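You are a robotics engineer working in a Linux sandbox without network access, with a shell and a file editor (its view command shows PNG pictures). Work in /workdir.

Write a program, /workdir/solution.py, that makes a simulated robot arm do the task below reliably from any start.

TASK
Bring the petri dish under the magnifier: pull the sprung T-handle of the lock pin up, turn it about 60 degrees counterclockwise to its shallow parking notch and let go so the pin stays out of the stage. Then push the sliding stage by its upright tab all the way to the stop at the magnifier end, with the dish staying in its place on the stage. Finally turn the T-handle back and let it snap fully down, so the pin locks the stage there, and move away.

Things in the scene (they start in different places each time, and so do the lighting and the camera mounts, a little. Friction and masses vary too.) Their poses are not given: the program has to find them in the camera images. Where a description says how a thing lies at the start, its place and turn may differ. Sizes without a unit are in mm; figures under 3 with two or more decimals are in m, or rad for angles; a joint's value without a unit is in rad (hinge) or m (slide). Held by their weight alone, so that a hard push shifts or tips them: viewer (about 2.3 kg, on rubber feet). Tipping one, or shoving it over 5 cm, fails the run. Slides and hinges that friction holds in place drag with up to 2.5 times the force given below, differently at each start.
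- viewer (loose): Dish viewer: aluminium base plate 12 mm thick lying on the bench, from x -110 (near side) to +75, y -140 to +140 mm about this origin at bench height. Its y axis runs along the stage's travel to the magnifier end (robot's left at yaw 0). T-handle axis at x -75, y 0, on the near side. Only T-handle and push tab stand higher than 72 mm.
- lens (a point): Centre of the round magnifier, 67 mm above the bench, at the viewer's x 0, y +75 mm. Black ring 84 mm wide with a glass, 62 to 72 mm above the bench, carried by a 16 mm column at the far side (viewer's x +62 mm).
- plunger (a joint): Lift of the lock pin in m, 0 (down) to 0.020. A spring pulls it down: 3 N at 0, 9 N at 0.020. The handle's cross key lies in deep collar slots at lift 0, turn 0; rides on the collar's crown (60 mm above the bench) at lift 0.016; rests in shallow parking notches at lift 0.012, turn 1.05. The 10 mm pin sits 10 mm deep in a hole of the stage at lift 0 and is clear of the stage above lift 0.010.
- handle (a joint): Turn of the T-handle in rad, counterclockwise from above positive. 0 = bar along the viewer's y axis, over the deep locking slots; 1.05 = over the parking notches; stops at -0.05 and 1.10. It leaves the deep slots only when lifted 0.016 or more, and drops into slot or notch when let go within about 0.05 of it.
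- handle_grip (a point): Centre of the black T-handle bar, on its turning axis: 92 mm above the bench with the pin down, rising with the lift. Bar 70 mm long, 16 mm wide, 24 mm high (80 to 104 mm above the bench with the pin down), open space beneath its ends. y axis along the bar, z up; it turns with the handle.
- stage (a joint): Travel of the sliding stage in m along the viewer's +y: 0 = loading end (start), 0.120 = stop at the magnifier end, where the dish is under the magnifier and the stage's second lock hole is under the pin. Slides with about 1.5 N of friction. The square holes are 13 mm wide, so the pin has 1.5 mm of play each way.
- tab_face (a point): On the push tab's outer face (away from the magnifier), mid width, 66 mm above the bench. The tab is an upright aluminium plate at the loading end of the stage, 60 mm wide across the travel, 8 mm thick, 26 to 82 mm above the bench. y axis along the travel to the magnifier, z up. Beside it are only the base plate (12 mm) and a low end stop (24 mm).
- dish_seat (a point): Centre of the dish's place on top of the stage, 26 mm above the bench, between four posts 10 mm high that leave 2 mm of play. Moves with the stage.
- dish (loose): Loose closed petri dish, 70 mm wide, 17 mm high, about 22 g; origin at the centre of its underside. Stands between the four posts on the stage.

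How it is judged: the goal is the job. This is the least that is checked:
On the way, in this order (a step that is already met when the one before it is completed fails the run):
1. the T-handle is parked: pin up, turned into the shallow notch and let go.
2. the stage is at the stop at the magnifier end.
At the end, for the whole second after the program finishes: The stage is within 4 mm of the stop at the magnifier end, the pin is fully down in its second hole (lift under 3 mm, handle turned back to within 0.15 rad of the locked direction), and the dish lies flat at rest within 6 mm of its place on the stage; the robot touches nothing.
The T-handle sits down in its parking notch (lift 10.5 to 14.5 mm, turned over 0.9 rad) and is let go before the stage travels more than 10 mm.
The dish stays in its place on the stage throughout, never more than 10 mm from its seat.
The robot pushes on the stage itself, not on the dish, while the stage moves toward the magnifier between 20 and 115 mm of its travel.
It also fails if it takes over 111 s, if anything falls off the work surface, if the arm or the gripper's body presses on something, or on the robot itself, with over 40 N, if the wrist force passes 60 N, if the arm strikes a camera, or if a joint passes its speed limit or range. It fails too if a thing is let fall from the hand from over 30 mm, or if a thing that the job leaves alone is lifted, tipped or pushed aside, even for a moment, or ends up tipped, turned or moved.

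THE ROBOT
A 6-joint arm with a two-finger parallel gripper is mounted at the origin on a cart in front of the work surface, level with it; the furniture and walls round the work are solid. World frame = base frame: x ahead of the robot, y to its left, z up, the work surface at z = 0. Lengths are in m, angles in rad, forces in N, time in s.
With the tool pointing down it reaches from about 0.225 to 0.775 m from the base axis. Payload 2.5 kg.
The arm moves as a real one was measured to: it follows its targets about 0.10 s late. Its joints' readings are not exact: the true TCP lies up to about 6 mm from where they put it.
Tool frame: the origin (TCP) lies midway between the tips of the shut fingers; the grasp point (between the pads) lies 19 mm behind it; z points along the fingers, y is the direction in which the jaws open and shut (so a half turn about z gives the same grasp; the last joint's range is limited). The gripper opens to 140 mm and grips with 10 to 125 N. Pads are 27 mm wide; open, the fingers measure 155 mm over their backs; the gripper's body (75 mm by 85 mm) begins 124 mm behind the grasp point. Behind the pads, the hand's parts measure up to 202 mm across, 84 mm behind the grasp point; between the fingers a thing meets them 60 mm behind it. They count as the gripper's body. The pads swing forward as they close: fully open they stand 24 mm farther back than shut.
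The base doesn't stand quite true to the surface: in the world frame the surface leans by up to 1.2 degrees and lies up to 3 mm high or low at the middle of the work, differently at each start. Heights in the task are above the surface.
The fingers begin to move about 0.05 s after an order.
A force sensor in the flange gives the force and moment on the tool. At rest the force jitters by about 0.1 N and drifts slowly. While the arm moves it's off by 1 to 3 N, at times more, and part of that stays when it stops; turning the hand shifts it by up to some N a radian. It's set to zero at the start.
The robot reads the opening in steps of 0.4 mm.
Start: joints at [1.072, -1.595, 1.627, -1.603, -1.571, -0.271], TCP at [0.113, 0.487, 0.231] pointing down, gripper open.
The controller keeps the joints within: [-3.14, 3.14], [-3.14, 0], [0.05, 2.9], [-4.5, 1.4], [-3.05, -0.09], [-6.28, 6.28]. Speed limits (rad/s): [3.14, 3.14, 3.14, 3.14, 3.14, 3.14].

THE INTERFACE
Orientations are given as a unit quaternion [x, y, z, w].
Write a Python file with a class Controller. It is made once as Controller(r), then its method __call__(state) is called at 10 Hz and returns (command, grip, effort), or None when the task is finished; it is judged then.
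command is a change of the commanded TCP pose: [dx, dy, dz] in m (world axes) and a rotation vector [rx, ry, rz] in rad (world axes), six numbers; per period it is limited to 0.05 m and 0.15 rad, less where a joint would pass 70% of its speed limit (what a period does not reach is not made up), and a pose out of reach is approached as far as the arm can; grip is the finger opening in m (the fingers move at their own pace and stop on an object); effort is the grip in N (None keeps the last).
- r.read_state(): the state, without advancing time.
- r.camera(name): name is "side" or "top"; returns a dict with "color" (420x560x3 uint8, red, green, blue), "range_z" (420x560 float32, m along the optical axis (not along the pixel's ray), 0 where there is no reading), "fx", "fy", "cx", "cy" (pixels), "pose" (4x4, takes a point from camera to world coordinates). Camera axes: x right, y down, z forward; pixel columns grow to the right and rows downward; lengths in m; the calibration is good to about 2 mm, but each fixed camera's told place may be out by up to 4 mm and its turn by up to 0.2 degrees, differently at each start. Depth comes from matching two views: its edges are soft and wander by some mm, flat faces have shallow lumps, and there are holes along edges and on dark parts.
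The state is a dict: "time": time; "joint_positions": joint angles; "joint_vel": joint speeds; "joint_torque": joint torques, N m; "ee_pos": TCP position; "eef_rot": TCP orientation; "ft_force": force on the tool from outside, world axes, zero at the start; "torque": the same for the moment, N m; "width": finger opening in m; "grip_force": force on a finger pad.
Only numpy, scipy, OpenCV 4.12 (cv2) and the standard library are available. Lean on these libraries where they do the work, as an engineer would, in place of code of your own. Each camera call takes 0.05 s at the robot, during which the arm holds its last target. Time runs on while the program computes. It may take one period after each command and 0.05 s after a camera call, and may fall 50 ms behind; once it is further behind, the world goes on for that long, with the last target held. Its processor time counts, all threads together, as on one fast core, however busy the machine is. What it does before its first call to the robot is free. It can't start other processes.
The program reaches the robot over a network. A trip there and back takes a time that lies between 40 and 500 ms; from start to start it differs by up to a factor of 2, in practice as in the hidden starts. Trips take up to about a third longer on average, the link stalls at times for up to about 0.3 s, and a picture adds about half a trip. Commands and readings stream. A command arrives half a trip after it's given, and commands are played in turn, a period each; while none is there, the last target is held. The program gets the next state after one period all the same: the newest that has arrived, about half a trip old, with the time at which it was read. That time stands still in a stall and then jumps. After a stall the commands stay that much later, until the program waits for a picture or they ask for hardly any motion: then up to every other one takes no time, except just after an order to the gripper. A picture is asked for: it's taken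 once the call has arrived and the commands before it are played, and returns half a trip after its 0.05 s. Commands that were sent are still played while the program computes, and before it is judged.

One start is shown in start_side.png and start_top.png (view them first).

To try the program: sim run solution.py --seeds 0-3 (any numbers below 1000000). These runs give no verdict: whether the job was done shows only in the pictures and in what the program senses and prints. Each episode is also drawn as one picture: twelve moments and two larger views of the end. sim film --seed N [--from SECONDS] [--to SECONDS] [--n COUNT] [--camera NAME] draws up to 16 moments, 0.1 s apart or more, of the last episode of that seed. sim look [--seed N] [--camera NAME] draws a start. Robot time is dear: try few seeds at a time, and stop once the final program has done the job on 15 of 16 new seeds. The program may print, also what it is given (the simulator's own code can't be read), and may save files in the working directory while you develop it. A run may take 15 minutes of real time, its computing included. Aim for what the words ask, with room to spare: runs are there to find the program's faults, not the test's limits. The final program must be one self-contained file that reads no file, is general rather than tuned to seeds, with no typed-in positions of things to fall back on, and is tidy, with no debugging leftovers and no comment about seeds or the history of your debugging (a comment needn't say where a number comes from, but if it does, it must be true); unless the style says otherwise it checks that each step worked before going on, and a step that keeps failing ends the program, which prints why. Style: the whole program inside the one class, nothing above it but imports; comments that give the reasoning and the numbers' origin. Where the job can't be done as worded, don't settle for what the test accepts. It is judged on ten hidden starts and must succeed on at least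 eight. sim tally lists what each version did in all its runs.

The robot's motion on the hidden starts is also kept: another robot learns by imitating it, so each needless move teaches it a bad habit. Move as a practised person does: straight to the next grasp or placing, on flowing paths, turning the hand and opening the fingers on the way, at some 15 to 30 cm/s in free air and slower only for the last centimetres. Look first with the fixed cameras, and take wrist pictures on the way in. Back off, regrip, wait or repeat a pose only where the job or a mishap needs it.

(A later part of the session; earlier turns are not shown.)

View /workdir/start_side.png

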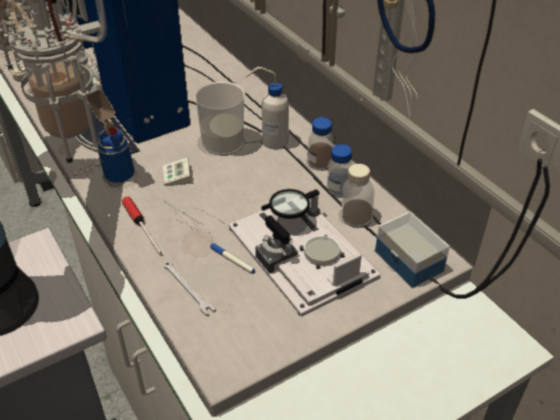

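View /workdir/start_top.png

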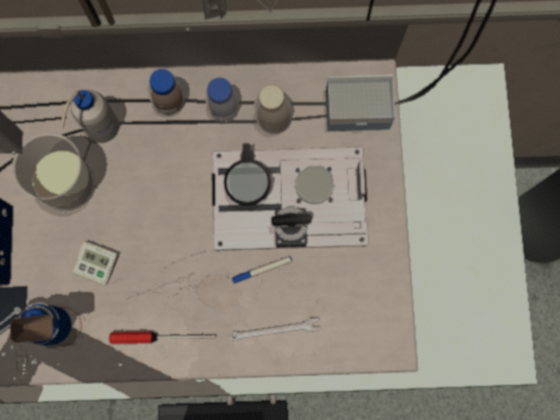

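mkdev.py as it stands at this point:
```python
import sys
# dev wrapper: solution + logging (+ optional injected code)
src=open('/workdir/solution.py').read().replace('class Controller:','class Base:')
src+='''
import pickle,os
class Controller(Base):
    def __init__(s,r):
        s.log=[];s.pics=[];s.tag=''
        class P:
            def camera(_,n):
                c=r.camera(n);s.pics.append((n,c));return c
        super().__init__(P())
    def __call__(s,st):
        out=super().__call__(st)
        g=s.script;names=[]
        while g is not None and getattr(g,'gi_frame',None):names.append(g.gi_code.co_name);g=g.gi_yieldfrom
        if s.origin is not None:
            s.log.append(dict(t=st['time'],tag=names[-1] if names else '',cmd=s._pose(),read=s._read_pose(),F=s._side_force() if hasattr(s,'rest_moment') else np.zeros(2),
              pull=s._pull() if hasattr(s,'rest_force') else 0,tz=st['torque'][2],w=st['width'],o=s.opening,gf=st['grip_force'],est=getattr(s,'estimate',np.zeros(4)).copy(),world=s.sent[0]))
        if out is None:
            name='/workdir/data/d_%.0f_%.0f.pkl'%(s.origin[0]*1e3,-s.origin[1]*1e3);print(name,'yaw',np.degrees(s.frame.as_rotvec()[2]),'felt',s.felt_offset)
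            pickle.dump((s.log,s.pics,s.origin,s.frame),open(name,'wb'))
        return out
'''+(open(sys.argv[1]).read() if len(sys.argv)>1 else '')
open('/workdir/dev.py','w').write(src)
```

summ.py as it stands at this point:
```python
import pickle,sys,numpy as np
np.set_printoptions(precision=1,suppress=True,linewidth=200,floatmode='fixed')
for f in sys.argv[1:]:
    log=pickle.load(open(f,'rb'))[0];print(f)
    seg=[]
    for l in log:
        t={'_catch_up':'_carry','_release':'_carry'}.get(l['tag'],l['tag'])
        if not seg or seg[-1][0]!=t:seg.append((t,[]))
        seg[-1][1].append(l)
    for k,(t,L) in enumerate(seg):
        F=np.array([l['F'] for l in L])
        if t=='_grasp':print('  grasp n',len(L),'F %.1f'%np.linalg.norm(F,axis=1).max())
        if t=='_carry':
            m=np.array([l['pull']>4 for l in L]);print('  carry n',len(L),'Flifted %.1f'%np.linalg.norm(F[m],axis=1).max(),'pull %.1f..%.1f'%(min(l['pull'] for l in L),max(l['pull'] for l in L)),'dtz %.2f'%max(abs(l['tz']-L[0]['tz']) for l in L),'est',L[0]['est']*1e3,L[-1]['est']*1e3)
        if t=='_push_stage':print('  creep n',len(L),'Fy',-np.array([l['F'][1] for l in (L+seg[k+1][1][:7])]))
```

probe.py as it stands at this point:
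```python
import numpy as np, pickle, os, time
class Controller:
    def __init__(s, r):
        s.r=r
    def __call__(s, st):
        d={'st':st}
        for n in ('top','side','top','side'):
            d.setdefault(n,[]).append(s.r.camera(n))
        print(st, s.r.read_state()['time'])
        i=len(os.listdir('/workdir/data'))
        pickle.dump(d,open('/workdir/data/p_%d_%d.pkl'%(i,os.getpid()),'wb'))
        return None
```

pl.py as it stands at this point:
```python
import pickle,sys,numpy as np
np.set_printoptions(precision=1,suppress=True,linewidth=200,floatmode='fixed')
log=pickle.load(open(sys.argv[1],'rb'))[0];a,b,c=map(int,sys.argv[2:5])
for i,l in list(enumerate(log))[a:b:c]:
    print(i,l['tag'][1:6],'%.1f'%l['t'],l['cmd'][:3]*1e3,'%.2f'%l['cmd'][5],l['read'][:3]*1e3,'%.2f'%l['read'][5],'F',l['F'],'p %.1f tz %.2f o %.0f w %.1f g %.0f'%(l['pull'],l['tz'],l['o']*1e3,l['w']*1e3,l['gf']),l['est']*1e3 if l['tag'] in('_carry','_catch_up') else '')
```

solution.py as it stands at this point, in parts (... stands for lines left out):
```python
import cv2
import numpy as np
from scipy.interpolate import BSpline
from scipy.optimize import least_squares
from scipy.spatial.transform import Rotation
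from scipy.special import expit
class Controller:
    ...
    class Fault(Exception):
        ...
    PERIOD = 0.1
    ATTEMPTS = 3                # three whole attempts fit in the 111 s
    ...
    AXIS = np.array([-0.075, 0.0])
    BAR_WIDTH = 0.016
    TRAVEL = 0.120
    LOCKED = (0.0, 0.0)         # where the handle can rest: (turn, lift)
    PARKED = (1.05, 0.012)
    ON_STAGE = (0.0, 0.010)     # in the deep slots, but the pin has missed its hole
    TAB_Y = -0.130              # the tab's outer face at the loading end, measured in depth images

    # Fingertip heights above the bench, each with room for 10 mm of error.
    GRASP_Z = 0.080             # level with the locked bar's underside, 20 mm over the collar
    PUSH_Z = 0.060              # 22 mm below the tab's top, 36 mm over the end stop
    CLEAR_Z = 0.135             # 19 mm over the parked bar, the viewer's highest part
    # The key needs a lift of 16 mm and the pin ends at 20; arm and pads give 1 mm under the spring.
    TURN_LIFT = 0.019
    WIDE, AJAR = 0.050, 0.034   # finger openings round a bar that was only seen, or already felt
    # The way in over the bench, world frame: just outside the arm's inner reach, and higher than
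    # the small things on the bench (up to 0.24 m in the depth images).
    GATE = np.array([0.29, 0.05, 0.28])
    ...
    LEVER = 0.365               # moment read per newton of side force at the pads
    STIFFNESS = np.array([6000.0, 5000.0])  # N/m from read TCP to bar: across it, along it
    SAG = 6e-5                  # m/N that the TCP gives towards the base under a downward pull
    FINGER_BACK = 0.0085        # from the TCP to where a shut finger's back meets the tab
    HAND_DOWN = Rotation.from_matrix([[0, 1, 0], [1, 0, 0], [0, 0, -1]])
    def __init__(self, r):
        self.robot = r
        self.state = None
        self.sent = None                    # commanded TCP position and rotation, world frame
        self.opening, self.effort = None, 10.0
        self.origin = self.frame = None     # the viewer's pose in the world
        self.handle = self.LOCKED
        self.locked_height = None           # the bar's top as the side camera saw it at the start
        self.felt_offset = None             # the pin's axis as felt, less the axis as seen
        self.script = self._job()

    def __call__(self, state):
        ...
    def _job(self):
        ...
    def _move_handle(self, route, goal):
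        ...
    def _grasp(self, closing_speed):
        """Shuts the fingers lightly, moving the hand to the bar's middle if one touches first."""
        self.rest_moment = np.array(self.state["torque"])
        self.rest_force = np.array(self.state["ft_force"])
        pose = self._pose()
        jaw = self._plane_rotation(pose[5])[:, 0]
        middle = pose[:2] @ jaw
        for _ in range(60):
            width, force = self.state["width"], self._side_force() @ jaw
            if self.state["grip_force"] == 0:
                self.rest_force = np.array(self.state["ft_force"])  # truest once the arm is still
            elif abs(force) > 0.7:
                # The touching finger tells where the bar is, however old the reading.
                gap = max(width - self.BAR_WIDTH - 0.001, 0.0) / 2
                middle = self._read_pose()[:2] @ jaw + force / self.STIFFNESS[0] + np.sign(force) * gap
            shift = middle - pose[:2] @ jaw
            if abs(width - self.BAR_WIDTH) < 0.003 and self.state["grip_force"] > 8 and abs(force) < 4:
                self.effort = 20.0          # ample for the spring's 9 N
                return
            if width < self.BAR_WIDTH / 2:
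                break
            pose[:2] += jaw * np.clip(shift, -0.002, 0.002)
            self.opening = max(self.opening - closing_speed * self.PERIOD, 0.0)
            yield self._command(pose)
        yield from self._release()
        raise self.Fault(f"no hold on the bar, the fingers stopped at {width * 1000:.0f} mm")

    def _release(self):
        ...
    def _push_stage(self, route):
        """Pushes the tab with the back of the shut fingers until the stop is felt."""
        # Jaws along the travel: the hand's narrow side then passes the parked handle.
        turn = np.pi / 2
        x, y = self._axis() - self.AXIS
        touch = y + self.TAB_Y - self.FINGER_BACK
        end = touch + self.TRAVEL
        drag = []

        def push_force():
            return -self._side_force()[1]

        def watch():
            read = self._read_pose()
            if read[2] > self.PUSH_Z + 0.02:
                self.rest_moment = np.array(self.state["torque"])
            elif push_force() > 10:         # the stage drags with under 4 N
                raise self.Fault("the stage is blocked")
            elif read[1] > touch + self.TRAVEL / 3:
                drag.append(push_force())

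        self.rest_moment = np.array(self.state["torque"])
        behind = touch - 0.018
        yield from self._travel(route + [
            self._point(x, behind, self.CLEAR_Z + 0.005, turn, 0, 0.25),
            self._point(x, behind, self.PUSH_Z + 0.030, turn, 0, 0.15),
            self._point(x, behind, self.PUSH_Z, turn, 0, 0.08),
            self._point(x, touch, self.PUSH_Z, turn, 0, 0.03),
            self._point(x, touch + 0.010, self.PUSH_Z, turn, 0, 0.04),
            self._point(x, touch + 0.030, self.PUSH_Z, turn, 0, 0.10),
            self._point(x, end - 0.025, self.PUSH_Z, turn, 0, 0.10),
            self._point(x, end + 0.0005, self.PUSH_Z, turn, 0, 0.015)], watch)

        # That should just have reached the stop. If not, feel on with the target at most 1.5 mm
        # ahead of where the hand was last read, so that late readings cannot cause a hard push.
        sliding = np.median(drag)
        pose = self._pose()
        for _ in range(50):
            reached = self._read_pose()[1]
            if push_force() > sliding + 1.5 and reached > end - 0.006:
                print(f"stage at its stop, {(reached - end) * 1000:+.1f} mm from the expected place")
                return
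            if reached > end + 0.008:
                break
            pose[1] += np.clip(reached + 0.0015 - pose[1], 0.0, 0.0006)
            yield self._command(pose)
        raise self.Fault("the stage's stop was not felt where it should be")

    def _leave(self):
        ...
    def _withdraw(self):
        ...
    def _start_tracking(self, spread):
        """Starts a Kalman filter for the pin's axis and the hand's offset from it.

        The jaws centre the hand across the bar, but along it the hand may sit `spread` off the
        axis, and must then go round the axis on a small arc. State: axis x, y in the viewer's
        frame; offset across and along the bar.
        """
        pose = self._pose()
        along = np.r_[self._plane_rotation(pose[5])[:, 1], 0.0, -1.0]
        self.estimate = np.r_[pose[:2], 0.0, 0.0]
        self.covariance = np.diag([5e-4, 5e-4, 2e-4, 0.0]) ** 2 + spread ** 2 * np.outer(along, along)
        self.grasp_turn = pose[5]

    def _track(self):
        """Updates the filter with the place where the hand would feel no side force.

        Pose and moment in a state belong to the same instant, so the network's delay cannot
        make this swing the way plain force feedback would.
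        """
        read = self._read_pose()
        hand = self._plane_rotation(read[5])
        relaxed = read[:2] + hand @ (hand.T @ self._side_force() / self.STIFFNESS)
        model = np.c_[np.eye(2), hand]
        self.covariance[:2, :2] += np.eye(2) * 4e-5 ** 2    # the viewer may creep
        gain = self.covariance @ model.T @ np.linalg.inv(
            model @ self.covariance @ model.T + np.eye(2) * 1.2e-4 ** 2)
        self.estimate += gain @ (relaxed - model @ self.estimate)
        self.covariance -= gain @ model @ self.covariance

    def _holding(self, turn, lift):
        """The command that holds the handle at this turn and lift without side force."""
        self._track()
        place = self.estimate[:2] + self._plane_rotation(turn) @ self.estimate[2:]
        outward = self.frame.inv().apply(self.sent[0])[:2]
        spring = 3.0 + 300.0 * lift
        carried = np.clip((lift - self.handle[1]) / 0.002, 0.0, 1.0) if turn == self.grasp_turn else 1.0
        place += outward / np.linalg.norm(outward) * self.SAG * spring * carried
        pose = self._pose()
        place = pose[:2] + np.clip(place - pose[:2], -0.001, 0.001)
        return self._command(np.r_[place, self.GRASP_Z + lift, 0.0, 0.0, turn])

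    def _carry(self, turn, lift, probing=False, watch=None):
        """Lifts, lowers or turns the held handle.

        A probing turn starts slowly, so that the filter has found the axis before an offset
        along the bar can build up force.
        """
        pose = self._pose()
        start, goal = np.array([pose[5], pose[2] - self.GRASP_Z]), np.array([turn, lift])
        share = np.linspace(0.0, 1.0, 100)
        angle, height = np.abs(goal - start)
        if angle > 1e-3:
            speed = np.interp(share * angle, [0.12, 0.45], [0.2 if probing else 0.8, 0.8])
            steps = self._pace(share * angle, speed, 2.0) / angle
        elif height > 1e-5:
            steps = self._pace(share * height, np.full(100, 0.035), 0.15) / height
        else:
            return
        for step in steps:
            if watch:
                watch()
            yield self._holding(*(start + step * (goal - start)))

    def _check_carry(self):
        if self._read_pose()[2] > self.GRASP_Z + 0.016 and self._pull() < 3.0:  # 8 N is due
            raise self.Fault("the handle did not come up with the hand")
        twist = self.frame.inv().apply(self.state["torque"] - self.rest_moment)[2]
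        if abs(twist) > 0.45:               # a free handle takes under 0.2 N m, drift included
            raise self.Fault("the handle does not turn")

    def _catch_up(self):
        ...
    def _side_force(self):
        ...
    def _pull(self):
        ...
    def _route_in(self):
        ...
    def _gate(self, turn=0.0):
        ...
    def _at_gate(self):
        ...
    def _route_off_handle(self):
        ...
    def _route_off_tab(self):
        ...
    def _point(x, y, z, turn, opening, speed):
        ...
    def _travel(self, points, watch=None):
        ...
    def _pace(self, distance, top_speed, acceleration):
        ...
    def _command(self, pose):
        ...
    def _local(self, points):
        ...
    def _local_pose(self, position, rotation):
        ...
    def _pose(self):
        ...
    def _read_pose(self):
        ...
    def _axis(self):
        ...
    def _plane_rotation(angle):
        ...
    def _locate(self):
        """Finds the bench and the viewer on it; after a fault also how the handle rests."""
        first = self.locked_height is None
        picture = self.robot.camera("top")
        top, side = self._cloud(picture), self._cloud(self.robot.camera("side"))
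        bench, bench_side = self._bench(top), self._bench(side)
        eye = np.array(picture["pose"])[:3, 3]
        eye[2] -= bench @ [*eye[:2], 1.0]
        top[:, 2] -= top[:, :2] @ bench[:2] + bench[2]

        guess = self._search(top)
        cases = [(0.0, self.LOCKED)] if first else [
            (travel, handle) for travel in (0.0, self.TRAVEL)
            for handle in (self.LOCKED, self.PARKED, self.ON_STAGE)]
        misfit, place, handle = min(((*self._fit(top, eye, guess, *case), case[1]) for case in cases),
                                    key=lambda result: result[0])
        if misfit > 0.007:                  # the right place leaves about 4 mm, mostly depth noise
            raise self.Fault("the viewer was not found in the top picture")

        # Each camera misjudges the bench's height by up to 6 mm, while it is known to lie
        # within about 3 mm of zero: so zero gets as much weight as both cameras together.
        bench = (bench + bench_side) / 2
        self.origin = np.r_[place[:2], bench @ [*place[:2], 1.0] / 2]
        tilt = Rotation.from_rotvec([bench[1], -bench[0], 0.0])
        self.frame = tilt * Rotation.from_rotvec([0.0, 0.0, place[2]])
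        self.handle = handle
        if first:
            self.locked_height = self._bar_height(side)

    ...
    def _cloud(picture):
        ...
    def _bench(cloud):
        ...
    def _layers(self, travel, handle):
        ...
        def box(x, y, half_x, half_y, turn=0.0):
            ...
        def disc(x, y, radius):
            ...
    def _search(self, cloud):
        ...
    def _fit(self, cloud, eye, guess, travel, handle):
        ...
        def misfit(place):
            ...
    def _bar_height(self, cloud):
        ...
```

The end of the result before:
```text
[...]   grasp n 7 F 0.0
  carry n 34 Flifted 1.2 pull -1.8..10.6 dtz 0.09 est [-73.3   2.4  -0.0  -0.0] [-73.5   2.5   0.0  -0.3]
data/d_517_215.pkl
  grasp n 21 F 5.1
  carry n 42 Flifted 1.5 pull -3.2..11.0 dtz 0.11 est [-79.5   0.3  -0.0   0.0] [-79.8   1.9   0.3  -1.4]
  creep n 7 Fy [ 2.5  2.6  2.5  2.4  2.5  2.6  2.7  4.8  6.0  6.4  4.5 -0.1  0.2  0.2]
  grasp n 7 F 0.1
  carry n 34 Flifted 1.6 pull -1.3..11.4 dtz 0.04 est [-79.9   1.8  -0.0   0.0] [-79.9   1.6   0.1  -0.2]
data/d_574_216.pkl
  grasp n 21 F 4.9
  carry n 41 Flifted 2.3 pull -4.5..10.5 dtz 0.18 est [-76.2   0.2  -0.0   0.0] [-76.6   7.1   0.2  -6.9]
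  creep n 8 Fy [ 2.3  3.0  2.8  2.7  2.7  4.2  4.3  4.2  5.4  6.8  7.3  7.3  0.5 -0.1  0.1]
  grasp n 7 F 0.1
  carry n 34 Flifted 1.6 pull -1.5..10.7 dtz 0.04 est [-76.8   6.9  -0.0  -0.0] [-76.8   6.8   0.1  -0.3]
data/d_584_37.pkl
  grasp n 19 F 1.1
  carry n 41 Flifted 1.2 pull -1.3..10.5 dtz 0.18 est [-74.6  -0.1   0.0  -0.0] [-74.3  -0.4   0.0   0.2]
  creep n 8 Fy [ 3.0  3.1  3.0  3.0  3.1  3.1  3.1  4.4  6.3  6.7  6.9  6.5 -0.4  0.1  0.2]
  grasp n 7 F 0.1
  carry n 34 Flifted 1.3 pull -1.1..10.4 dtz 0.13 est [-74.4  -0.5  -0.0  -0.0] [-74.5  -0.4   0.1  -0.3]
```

```bash
cd /workdir; rm data/d_*
cat > injA.txt <<'E'
    def _locate(s):
        super()._locate(); s.origin=s.origin+s.frame.apply([0.004,-0.005,0.005])
E
cat > injB.txt <<'E'
    n=0
    def _locate(s):
        super()._locate(); s.n+=1; print('look',s.origin,s.handle)
        if s.n==1: s.origin=s.origin+s.frame.apply([-0.05,0,0.0])
E
cat > injC.txt <<'E'
    n=0
    def _locate(s):
        super()._locate(); print('look',s.origin,s.handle)
    def _push_stage(s,route):
        s.n+=1
        if s.n>1:
            yield from super()._push_stage(route); return
        s.TRAVEL=0.104
        try: yield from super()._push_stage(route)
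        except s.Fault as f: print('ignored:',f)
        s.TRAVEL=0.120
E
for p in A:3 B:5 C:6; do python3 mkdev.py inj${p%:*}.txt; sim run dev.py --seeds ${p#*:}; done; python3 summ.py data/d_*
```

```text
seed 3: ran (25.16 s, 0.24 s of it while the program computed)
  peaks (forces smoothed over 0.04 s; joint_speed as a share of its limit): {'wrist_N': 9.82, 'joint_speed': 0.4}
  printed:
    handle let go at turn 1.05, spring still pulling 8.2 N
    stage at its stop, -0.1 mm from the expected place
    handle let go at turn 0.00, spring still pulling 6.3 N
    stage locked, handle -3.9 mm from its height at the start
    /workdir/data/d_576_222.pkl yaw -23.646959217401793 felt [-0.00571909  0.01179495]
seed 3 drawn, picture: /workdir/pics/film_15_3.png
1 run
seed 5: ran (33.15 s, 1.07 s of it while the program computed)
  peaks (forces smoothed over 0.04 s; joint_speed as a share of its limit): {'wrist_N': 9.49, 'joint_speed': 0.4}
  printed:
    look [ 5.51558539e-01 -1.54822794e-01  2.70966494e-05] (0.0, 0.0)
    attempt 1 failed: no hold on the bar, the fingers stopped at 8 mm
    look [ 5.51170824e-01 -1.54395029e-01  3.47105025e-06] (0.0, 0.0)
    handle let go at turn 1.05, spring still pulling 8.4 N
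    stage at its stop, +0.2 mm from the expected place
    handle let go at turn 0.00, spring still pulling 6.1 N
    stage locked, handle -1.2 mm from its height at the start
    /workdir/data/d_551_154.pkl yaw -23.23126348643739 felt [-0.00173725  0.00471168]
seed 5 drawn, picture: /workdir/pics/film_16_5.png
1 run
seed 6: ran (45.46 s, 1.09 s of it while the program computed)
  peaks (forces smoothed over 0.04 s; joint_speed as a share of its limit): {'wrist_N': 14.58, 'joint_speed': 0.45}
  printed:
    look [ 0.55890866 -0.07626063  0.00299771] (0.0, 0.0)
    handle let go at turn 1.05, spring still pulling 8.2 N
    ignored: the stage's stop was not felt where it should be
    attempt 1 failed: the handle would not drop into its notch or hole
    look [ 0.55851181 -0.07760718  0.00299313] (1.05, 0.012)
    stage at its stop, -3.3 mm from the expected place
    handle let go at turn 0.00, spring still pulling 6.4 N
    stage locked, handle +0.1 mm from its height at the start
    /workdir/data/d_559_78.pkl yaw 18.936425042596376 felt [3.8776868e-05 7.2855252e-03]
seed 6 drawn, picture: /workdir/pics/film_17_6.png
1 run
data/d_551_154.pkl
  grasp n 25 F 0.1
Traceback (most recent call last):
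  File "/workdir/summ.py", line 14, in <module>
    m=np.array([l['pull']>4 for l in L]);print('  carry n',len(L),'Flifted %.1f'%np.linalg.norm(F[m],axis=1).max(),'pull %.1f..%.1f'%(min(l['pull'] for l in L),max(l['pull'] for l in L)),'dtz %.2f'%max(abs(l['tz']-L[0]['tz']) for l in L),'est',L[0]['est']*1e3,L[-1]['est']*1e3)
                                                                                 ~~~~~~~~~~~~~~~~~~~~~~~~~~~~~~~^^
ValueError: zero-size array to reduction operation maximum which has no identity
```

```bash
cd /workdir; python3 - <<'E'
s=open('solution.py').read()
a='''        sliding = np.median(drag)
'''
b='''        # On a retry the stage may be home already, with no drag to feel: then assume the most.
        sliding = np.median(drag) if np.median(drag) > 0.8 else 3.75
'''
assert a in s
open('solution.py','w').write(s.replace(a,b))
E
cat > chk.py <<'E'
import pickle,glob,numpy as np,cv2
from solution import Controller
from scipy.spatial import cKDTree
rows=[]
for f in sorted(glob.glob('data/d_*')):
    log,pics,o,fr=pickle.load(open(f,'rb'));c=Controller(None);c.origin,c.frame=o,fr
    S=[p for n,p in pics if n=='side'];print(f,['%.1f'%(c._bar_height(c._cloud(p))*1e3) for p in S])
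    p=S[0];q=np.linalg.inv(p['pose'])@[*o,1];u=int(q[0]/q[2]*p['fx']+p['cx']);v=int(q[1]/q[2]*p['fy']+p['cy'])
    sl=np.s_[v-75:v+65,u-85:u+85];A,B=S[0]['color'][sl][...,::-1],S[-1]['color'][sl][...,::-1]
    rows.append(cv2.resize(np.hstack([A,B,cv2.absdiff(A,B)*2]),None,fx=3,fy=3,interpolation=cv2.INTER_CUBIC))
    Q=np.vstack([c._cloud(p) for n,p in pics[:2]]);Q=Q[(Q[:,0]>.21)&(Q[:,2]>.11)&(Q[:,1]>.1)];T=cKDTree(Q)
    W=np.array([l['world'] for l in log[:30]])
    print(' clearance of tool axis at +0,+.1,+.2,+.4:',[round(T.query(W+[0,0,h],k=5)[0][:,-1].min(),3) for h in(0,.1,.2,.4)],'min r',np.hypot(*W[:,:2].T).min())
cv2.imwrite('a.png',np.vstack(rows))
E
python3 chk.py; python3 summ.py data/d_576* data/d_559*
```

View /workdir/a.png

```text
data/d_551_154.pkl ['108.9', '108.4', '107.6']
 clearance of tool axis at +0,+.1,+.2,+.4: [np.float64(0.109), np.float64(0.103), np.float64(0.146), np.float64(0.221)] min r 0.2491507735677175
data/d_559_78.pkl ['105.4', '116.4', '105.5']
 clearance of tool axis at +0,+.1,+.2,+.4: [np.float64(0.122), np.float64(0.1), np.float64(0.131), np.float64(0.209)] min r 0.24861333908659072
data/d_576_222.pkl ['97.1', '98.0']
 clearance of tool axis at +0,+.1,+.2,+.4: [np.float64(0.108), np.float64(0.099), np.float64(0.139), np.float64(0.219)] min r 0.24918595640380714
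data/d_576_222.pkl
  grasp n 21 F 6.0
  carry n 41 Flifted 3.3 pull -4.4..10.5 dtz 0.20 est [-80.1   0.1  -0.0   0.0] [-80.5  12.0   0.2 -11.8]
  creep n 8 Fy [ 2.4  3.0  2.8  2.8  2.7  3.9  3.9  3.9  5.0  6.6  7.2  7.2  0.6 -0.1  0.1]
  grasp n 7 F 0.0
  carry n 34 Flifted 1.5 pull -1.5..10.7 dtz 0.06 est [-80.7  11.8  -0.0  -0.0] [-80.7  11.8   0.0  -0.3]
data/d_559_78.pkl
  grasp n 20 F 1.3
  carry n 42 Flifted 2.6 pull -6.1..10.5 dtz 0.09 est [-75.5   0.3  -0.0   0.0] [-75.5   6.8   0.1  -6.7]
  creep n 40 Fy [ 2.8  2.6  2.6  2.5  2.5  2.5  2.6  2.6  2.6  2.5  2.6  2.6  2.6  2.6  2.6  2.6  2.6  2.5  2.6  2.6  2.6  2.6  2.6  2.6  2.6  2.6  2.6  2.5  2.6  2.6  2.7  2.6  2.6  2.6  2.6  2.6  2.6  2.6  2.6
  2.6  2.6  2.6  2.6  1.1 -0.1  0.2  0.3]
  grasp n 8 F 0.1
  carry n 63 Flifted 1.8 pull -13.9..11.2 dtz 0.13 est [-75.6   6.7  -0.0  -0.0] [-75.5   6.7  -0.0  -0.3]
  creep n 1 Fy [ 0.1  2.6  2.5  2.6  2.6  0.2  0.1 -0.2]
  grasp n 8 F 0.1
  carry n 35 Flifted 1.3 pull -2.1..10.8 dtz 0.10 est [-75.3   7.1   0.0  -0.0] [-75.0   7.3  -0.2   0.1]
```

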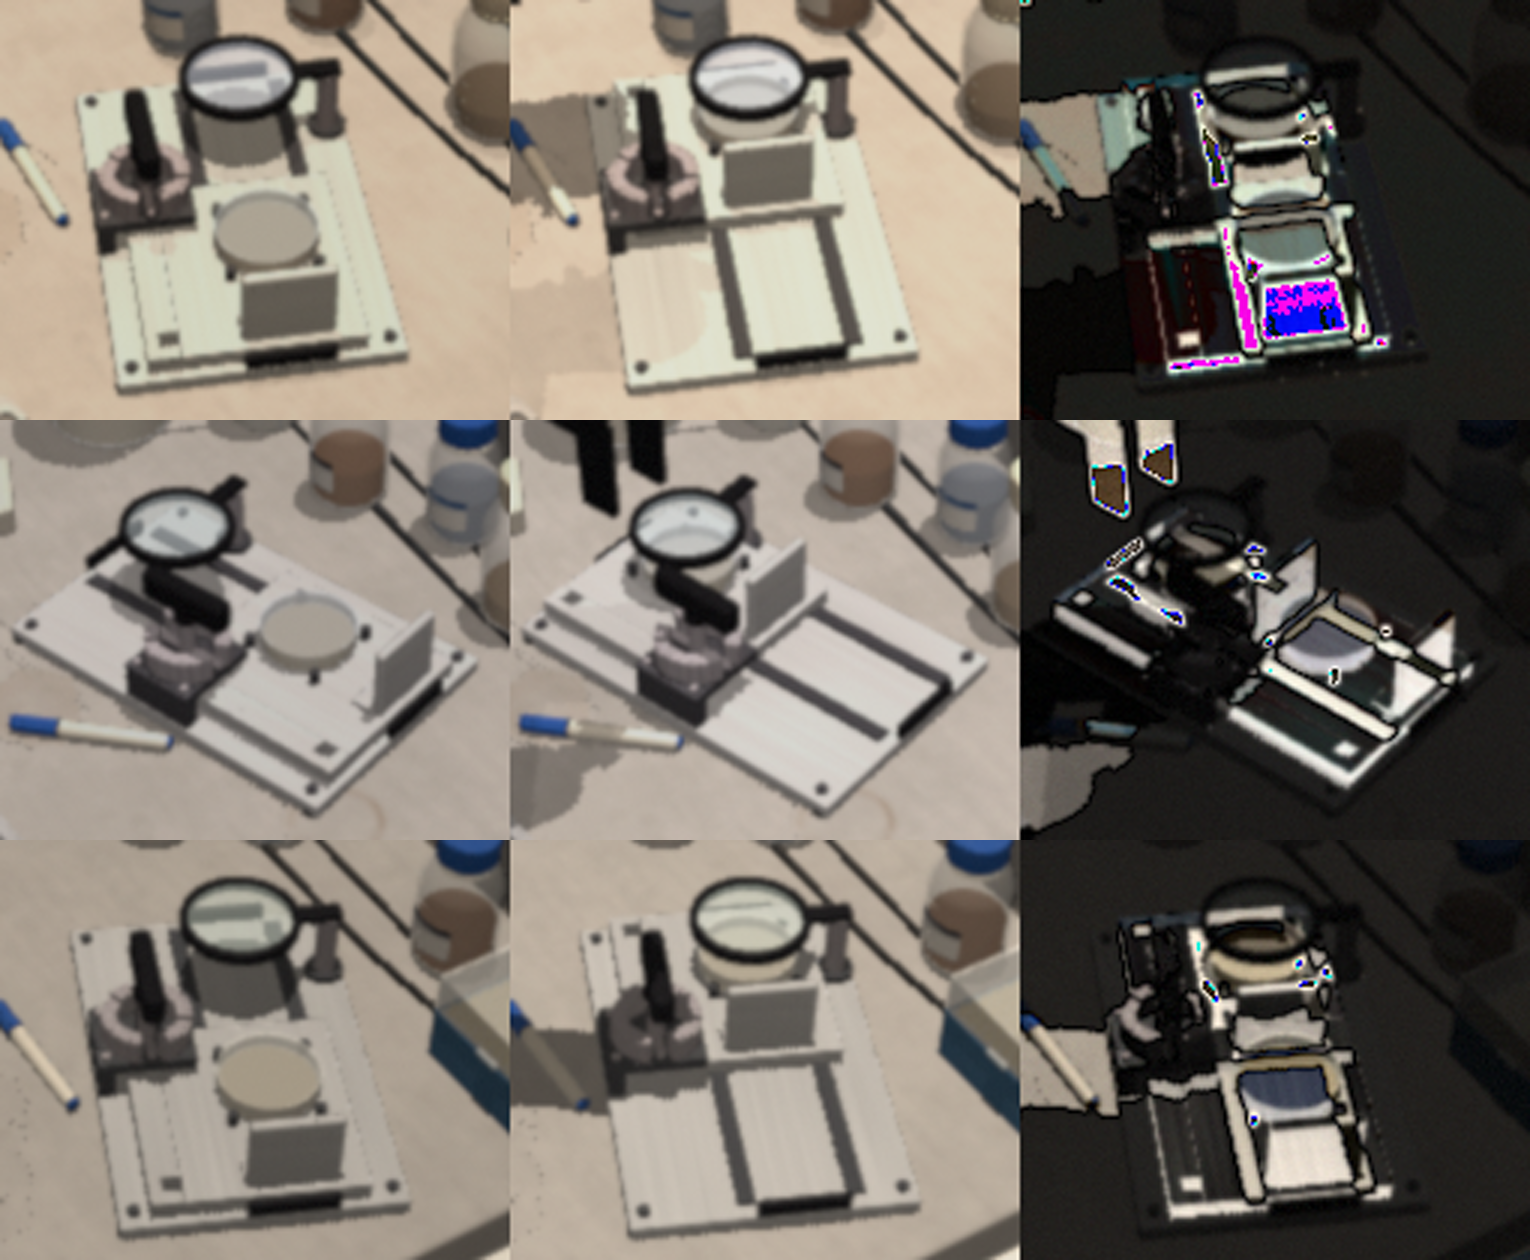

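```bash
cd /workdir; for s in $(seq 20 49); do sim look --seed $s --camera top; done > looks.txt; python3 - <<'E'
import cv2,numpy as np
F=[l.split()[-1] for l in open('looks.txt')]
I=[cv2.imread(f)[30:330,70:440] for f in F]
cv2.imwrite('a.png',np.vstack([np.hstack(I[i:i+6]) for i in range(0,30,6)]))
import pickle,glob
from solution import Controller
from scipy.spatial import cKDTree
log,pics,o,fr=pickle.load(open('data/d_576_222.pkl','rb'));c=Controller(None)
Q=np.vstack([c._cloud(p) for n,p in pics[:2]]);Q=Q[(Q[:,0]>.15)&(Q[:,2]>.11)&(Q[:,1]>.1)];T=cKDTree(Q)
np.set_printoptions(precision=3,suppress=True)
for l in log[:20]:
    d,i=T.query(l['world']+[0,0,.12],k=5);print(l['world'],'%.3f'%l['o'],'%.3f'%d[-1],Q[i[-1]])
E
```

View /workdir/a.png

```text
[0.113 0.483 0.232] 0.139 0.091 [0.198 0.455 0.338]
[0.113 0.473 0.234] 0.135 0.089 [0.199 0.453 0.343]
[0.113 0.456 0.237] 0.129 0.087 [0.198 0.455 0.338]
[0.114 0.433 0.242] 0.120 0.090 [0.197 0.455 0.336]
[0.116 0.405 0.247] 0.111 0.099 [0.202 0.448 0.345]
[0.118 0.378 0.252] 0.102 0.113 [0.202 0.448 0.345]
[0.121 0.351 0.257] 0.093 0.131 [0.202 0.448 0.345]
[0.126 0.323 0.261] 0.085 0.150 [0.207 0.444 0.345]
[0.131 0.296 0.265] 0.077 0.165 [0.294 0.325 0.375]
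[0.138 0.27  0.269] 0.070 0.167 [0.293 0.329 0.375]
[0.146 0.243 0.273] 0.063 0.171 [0.293 0.329 0.375]
[0.157 0.217 0.276] 0.058 0.178 [0.293 0.329 0.375]
[0.169 0.193 0.278] 0.054 0.186 [0.293 0.329 0.375]
[0.184 0.169 0.279] 0.051 0.195 [0.293 0.329 0.375]
[0.201 0.147 0.28 ] 0.050 0.205 [0.293 0.329 0.375]
[0.22  0.127 0.279] 0.050 0.217 [0.293 0.329 0.375]
[0.239 0.106 0.278] 0.050 0.231 [0.295 0.325 0.35 ]
[0.257 0.086 0.275] 0.050 0.243 [0.314 0.193 0.185]
[0.275 0.065 0.271] 0.050 0.248 [0.327 0.196 0.187]
[0.294 0.045 0.267] 0.050 0.254 [0.332 0.194 0.185]
```

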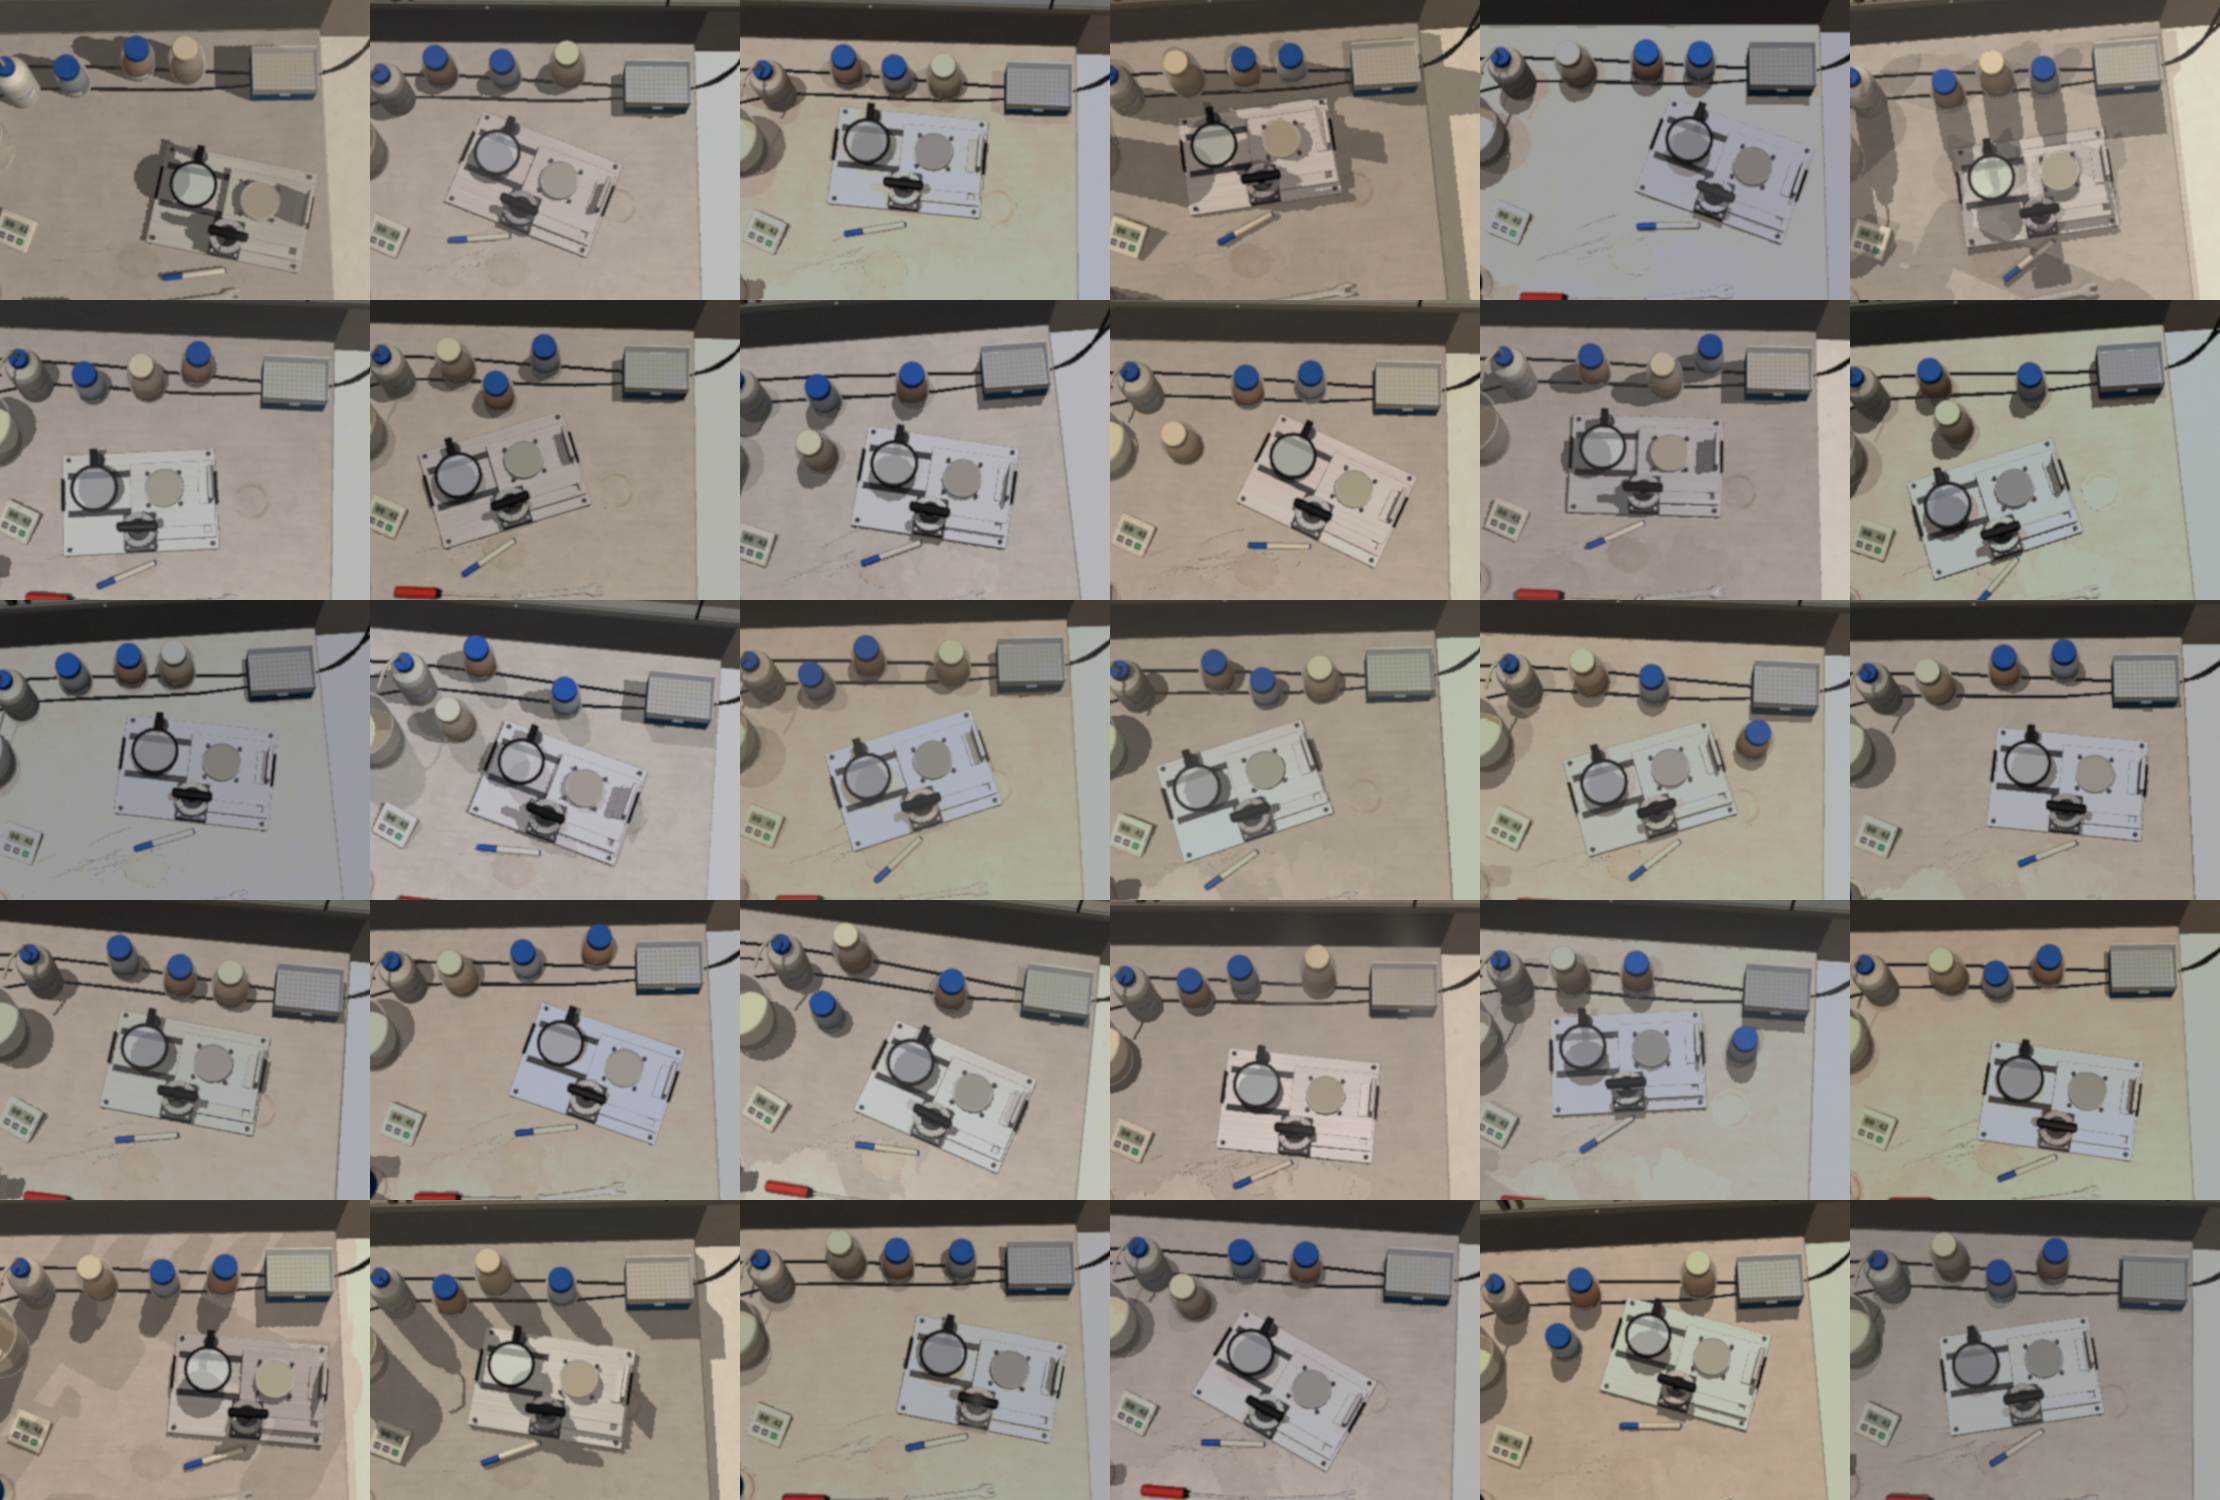

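```bash
cd /workdir; mkdir -p old; mv data/* old/; sim run probe.py --seeds 36,42 | grep ran; cat > bt.py <<'E'
import pickle,glob,numpy as np,cv2
from solution import Controller
np.set_printoptions(precision=0,suppress=True,linewidth=200)
class R:
    def __init__(s,d,i):s.d=d;s.i=i
    def camera(s,n):return s.d[n][s.i]
ims=[]
def plot(A,B):
    im=np.zeros((900,700,3),'u1')
    for g in range(-300,300,20):
        cv2.line(im,(350+g*3,0),(350+g*3,899),(50,50,50));cv2.line(im,(0,870-g*3),(699,870-g*3),(50,50,50));cv2.putText(im,str(g),(0,870-g*3),0,.4,(255,255,255));cv2.putText(im,str(g),(350+g*3,890),0,.4,(255,255,255))
    for a,b in zip(A,B):cv2.circle(im,(int(350+a*3000),int(870-b*3000)),1,(0,255,255))
    ims.append(im)
for f in sorted(glob.glob('data/p_*')):
    d=pickle.load(open(f,'rb'));c=Controller(R(d,0));c._locate()
    Q=c._local(np.vstack([c._cloud(p) for p in d['top']]));Q=Q[(abs(Q[:,0])<.05)&(Q[:,1]<-.1)&(Q[:,1]>-.27)]
    cap=Q[Q[:,2]>Q[:,2].max()-.012];print(cap.mean(0)*1e3,np.ptp(cap,axis=0)*1e3);plot(Q[:,1]+.16,Q[:,2])
log,pics=pickle.load(open('old/e1_5298.pkl','rb'));o,V=pics['pose']
# silhouette of the hand on its own mid plane
p=pics['hover']['side'];T=np.array(p['pose']);g=np.mgrid[-.116:.117:1/3000,.29:-.01:-1/3000]
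W=pics['hover']['p']+g[0].T[...,None]*V[:,0]+g[1].T[...,None]*V[:,2];q=(W-T[:3,3])@T[:3,:3]
im=cv2.remap(p['color'][...,::-1].copy(),(q[...,0]/q[...,2]*p['fx']+p['cx']).astype('f4'),(q[...,1]/q[...,2]*p['fy']+p['cy']).astype('f4'),1)[:900,:700]
for k in range(-300,300,20):cv2.line(im,(350+k*3,0),(350+k*3,899),(0,0,255));cv2.line(im,(0,870-k*3),(699,870-k*3),(0,0,255));cv2.putText(im,str(k),(0,870-k*3),0,.4,(255,255,255))
cv2.imwrite('a.png',np.hstack(ims+[im]))
E
python3 bt.py
```

View /workdir/a.png

```text
seed 36: ran (2.73 s)
seed 42: ran (2.77 s)
[  -1. -201.  114.] [39. 40. 12.]
[  -9. -205.  118.] [38. 34. 12.]
```

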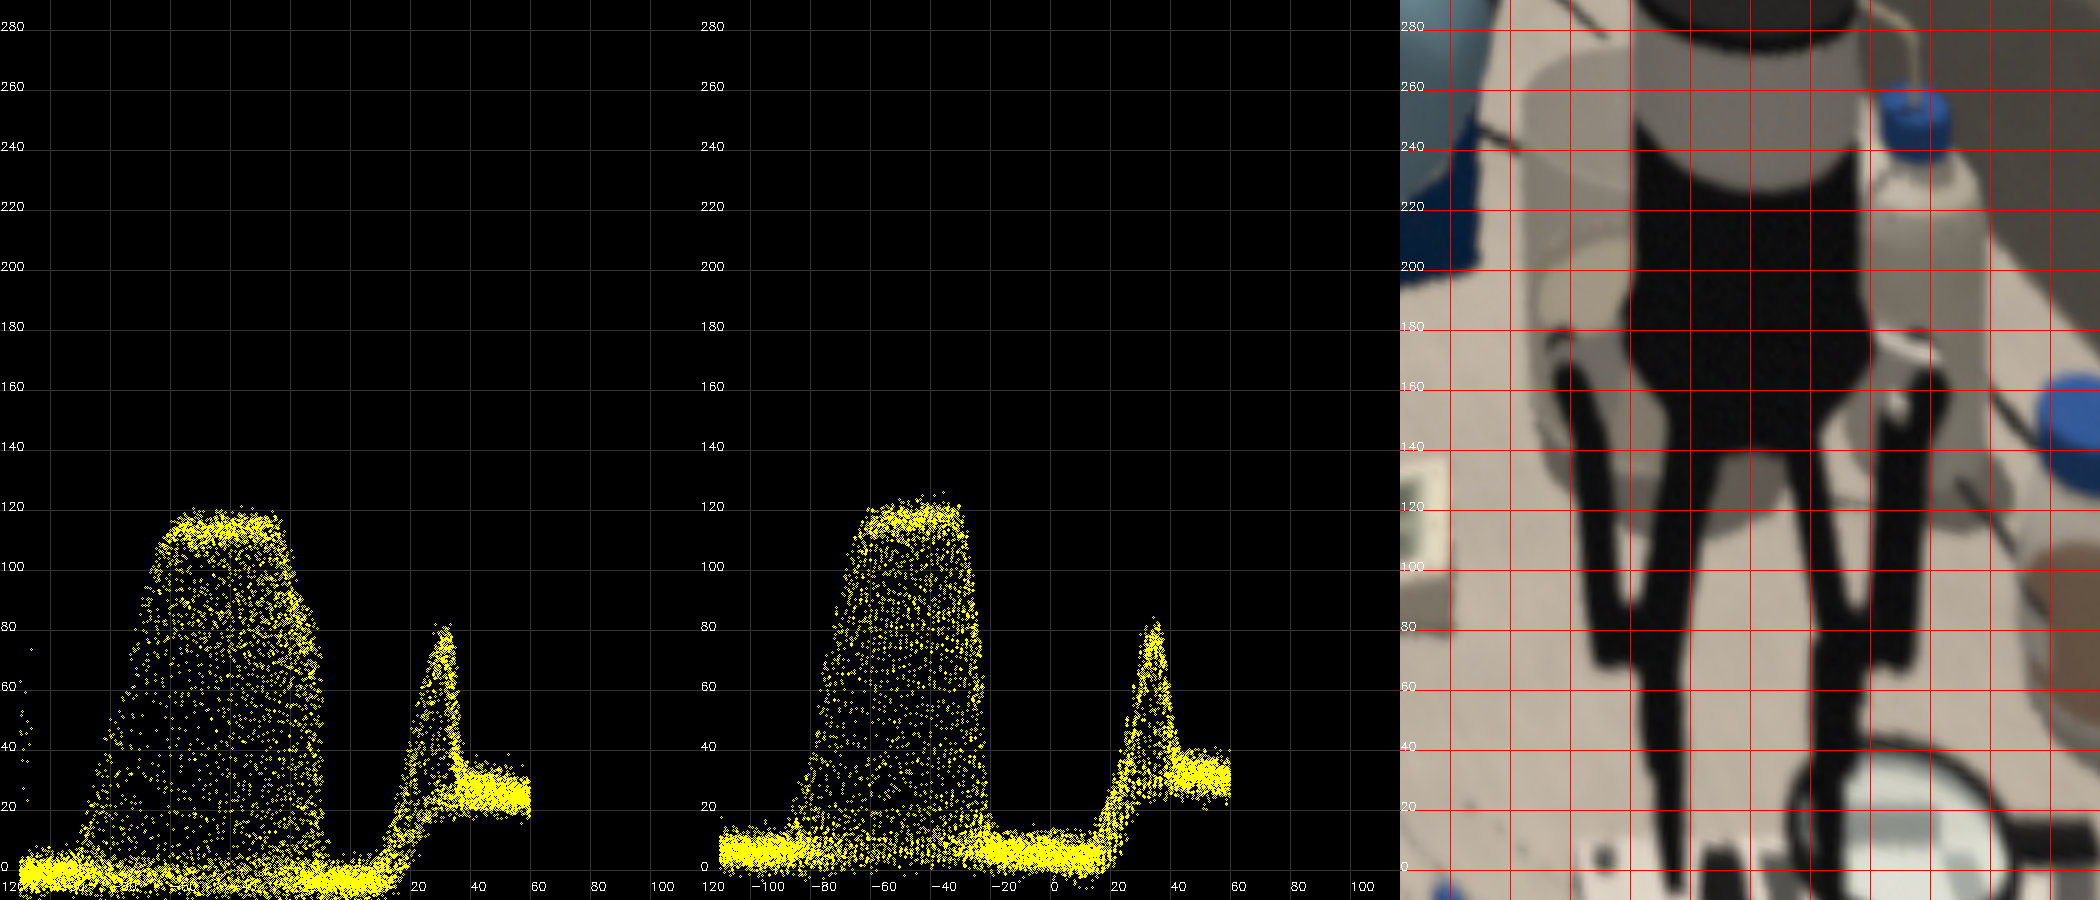

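```bash
cd /workdir; python3 - <<'E'
s=open('solution.py').read()
def rep(a,b):
    global s
    assert s.count(a)==1,a
    s=s.replace(a,b)
rep('''        behind = touch - 0.018
''','''        # Come down close behind the tab: the felt axis places it to about 1 mm, and a bottle may
        # stand as little as 40 mm behind it.
        behind = touch - 0.007
''')
rep("PUSH_Z = 0.060              # 22 mm below the tab's top, 36 mm over the end stop","PUSH_Z = 0.062              # 20 mm below the tab's top, 38 mm over the end stop")
rep("self._point(x, behind, self.PUSH_Z, turn, 0, 0.08)","self._point(x, behind, self.PUSH_Z, turn, 0, 0.06)")
rep('''        sliding = np.median(drag) if np.median(drag) > 0.8 else 3.75
''','''        sliding = np.median(drag) if drag and np.median(drag) > 0.8 else 3.75
''')
rep('''        self.grasp_turn = pose[5]
''','')
rep('''        spring = 3.0 + 300.0 * lift
        carried = np.clip((lift - self.handle[1]) / 0.002, 0.0, 1.0) if turn == self.grasp_turn else 1.0
        place += outward / np.linalg.norm(outward) * self.SAG * spring * carried
''','''        spring = 3.0 + 300.0 * lift         # 3 N when down, 9 N at 20 mm
        place += outward / np.linalg.norm(outward) * self.SAG * spring
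''')
rep('''        self.script = self._job()
''','''        self.rest_force = self.rest_moment = None   # sensor readings just before a contact
        self.estimate = self.covariance = None      # the filter that finds the pin's axis
        self.script = self._job()
''')
rep('''        for _ in range(60):
            width''','''        for _ in range(60):                 # 6 s; the slow closing takes about 2
            width''')
rep('''                # The touching finger tells where the bar is, however old the reading.
''','''                # The touching finger tells where the bar is, however old the reading. Its pad
                # yields a little, hence the extra millimetre.
''')
rep('''            shift = middle - pose[:2] @ jaw
            if abs(width''','''            if abs(width''')
rep("np.clip(shift, -0.002, 0.002)","np.clip(middle - pose[:2] @ jaw, -0.002, 0.002)")
rep('''        self.covariance[:2, :2] += np.eye(2) * 4e-5 ** 2    # the viewer may creep
        gain = self.covariance @ model.T @ np.linalg.inv(
            model @ self.covariance @ model.T + np.eye(2) * 1.2e-4 ** 2)
''','''        self.covariance[:2, :2] += np.eye(2) * 4e-5 ** 2    # the viewer may creep
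        noise = np.eye(2) * 1.2e-4 ** 2     # about the moment's drift over the stiffness
        gain = self.covariance @ model.T @ np.linalg.inv(model @ self.covariance @ model.T + noise)
''')
rep("# a free handle takes under 0.2 N m, drift included","# a free handle reads up to about 0.2 N m, drift included")
rep("misjudges the bench's height by up to 6 mm","misjudges the bench's height by several mm")
rep('''        if angle > 1e-3:
            speed =''','''        if angle > 1e-3:                    # rad/s; the offset shows within the first 0.1 rad
            speed =''')
open('solution.py','w').write(s)
E
python3 mkdev.py; sim run dev.py --seeds 36,42; python3 summ.py data/d_*; python3 pl.py $(ls data/d_* | head -1) 108 135 1; sim film --seed 36 --from 12.6 --to 14.6 --n 6 --camera side
```

```text
seed 36: stopped at 0.72 s: the program stopped with an error, or used up its computing time (0.72 s)
  peaks (forces smoothed over 0.04 s; joint_speed as a share of its limit): {'wrist_N': 0.02, 'joint_speed': 0.0}
  printed:
    Traceback (most recent call last):
      File "/workdir/dev.py", line 563, in __call__
        s.log.append(dict(t=st['time'],tag=names[-1] if names else '',cmd=s._pose(),read=s._read_pose(),F=s._side_force() if hasattr(s,'rest_moment') else np.zeros(2),
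                                                                                                          ~~~~~~~~~~~~~^^
      File "/workdir/dev.py", line 319, in _side_force
        moment = self.frame.inv().apply(self.state["torque"] - self.rest_moment)
                                        ~~~~~~~~~~~~~~~~~~~~~^~~~~~~~~~~~~~~~~~
    TypeError: unsupported operand type(s) for -: 'float' and 'NoneType'
seed 42: stopped at 0.72 s: the program stopped with an error, or used up its computing time (0.72 s)
  peaks (forces smoothed over 0.04 s; joint_speed as a share of its limit): {'wrist_N': 0.03, 'joint_speed': 0.0}
  printed:
    Traceback (most recent call last):
      File "/workdir/dev.py", line 563, in __call__
        s.log.append(dict(t=st['time'],tag=names[-1] if names else '',cmd=s._pose(),read=s._read_pose(),F=s._side_force() if hasattr(s,'rest_moment') else np.zeros(2),
                                                                                                          ~~~~~~~~~~~~~^^
      File "/workdir/dev.py", line 319, in _side_force
        moment = self.frame.inv().apply(self.state["torque"] - self.rest_moment)
                                        ~~~~~~~~~~~~~~~~~~~~~^~~~~~~~~~~~~~~~~~
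    TypeError: unsupported operand type(s) for -: 'float' and 'NoneType'
2 run
picture: /workdir/pics/part_0_36.png
Traceback (most recent call last):
  File "/workdir/summ.py", line 4, in <module>
    log=pickle.load(open(f,'rb'))[0];print(f)
                    ~~~~^^^^^^^^
FileNotFoundError: [Errno 2] No such file or directory: 'data/d_*'
ls: cannot access 'data/d_*': No such file or directory
Traceback (most recent call last):
  File "/workdir/pl.py", line 3, in <module>
    log=pickle.load(open(sys.argv[1],'rb'))[0];a,b,c=map(int,sys.argv[2:5])
                    ~~~~^^^^^^^^^^^^^^^^^^
FileNotFoundError: [Errno 2] No such file or directory: '108'
```

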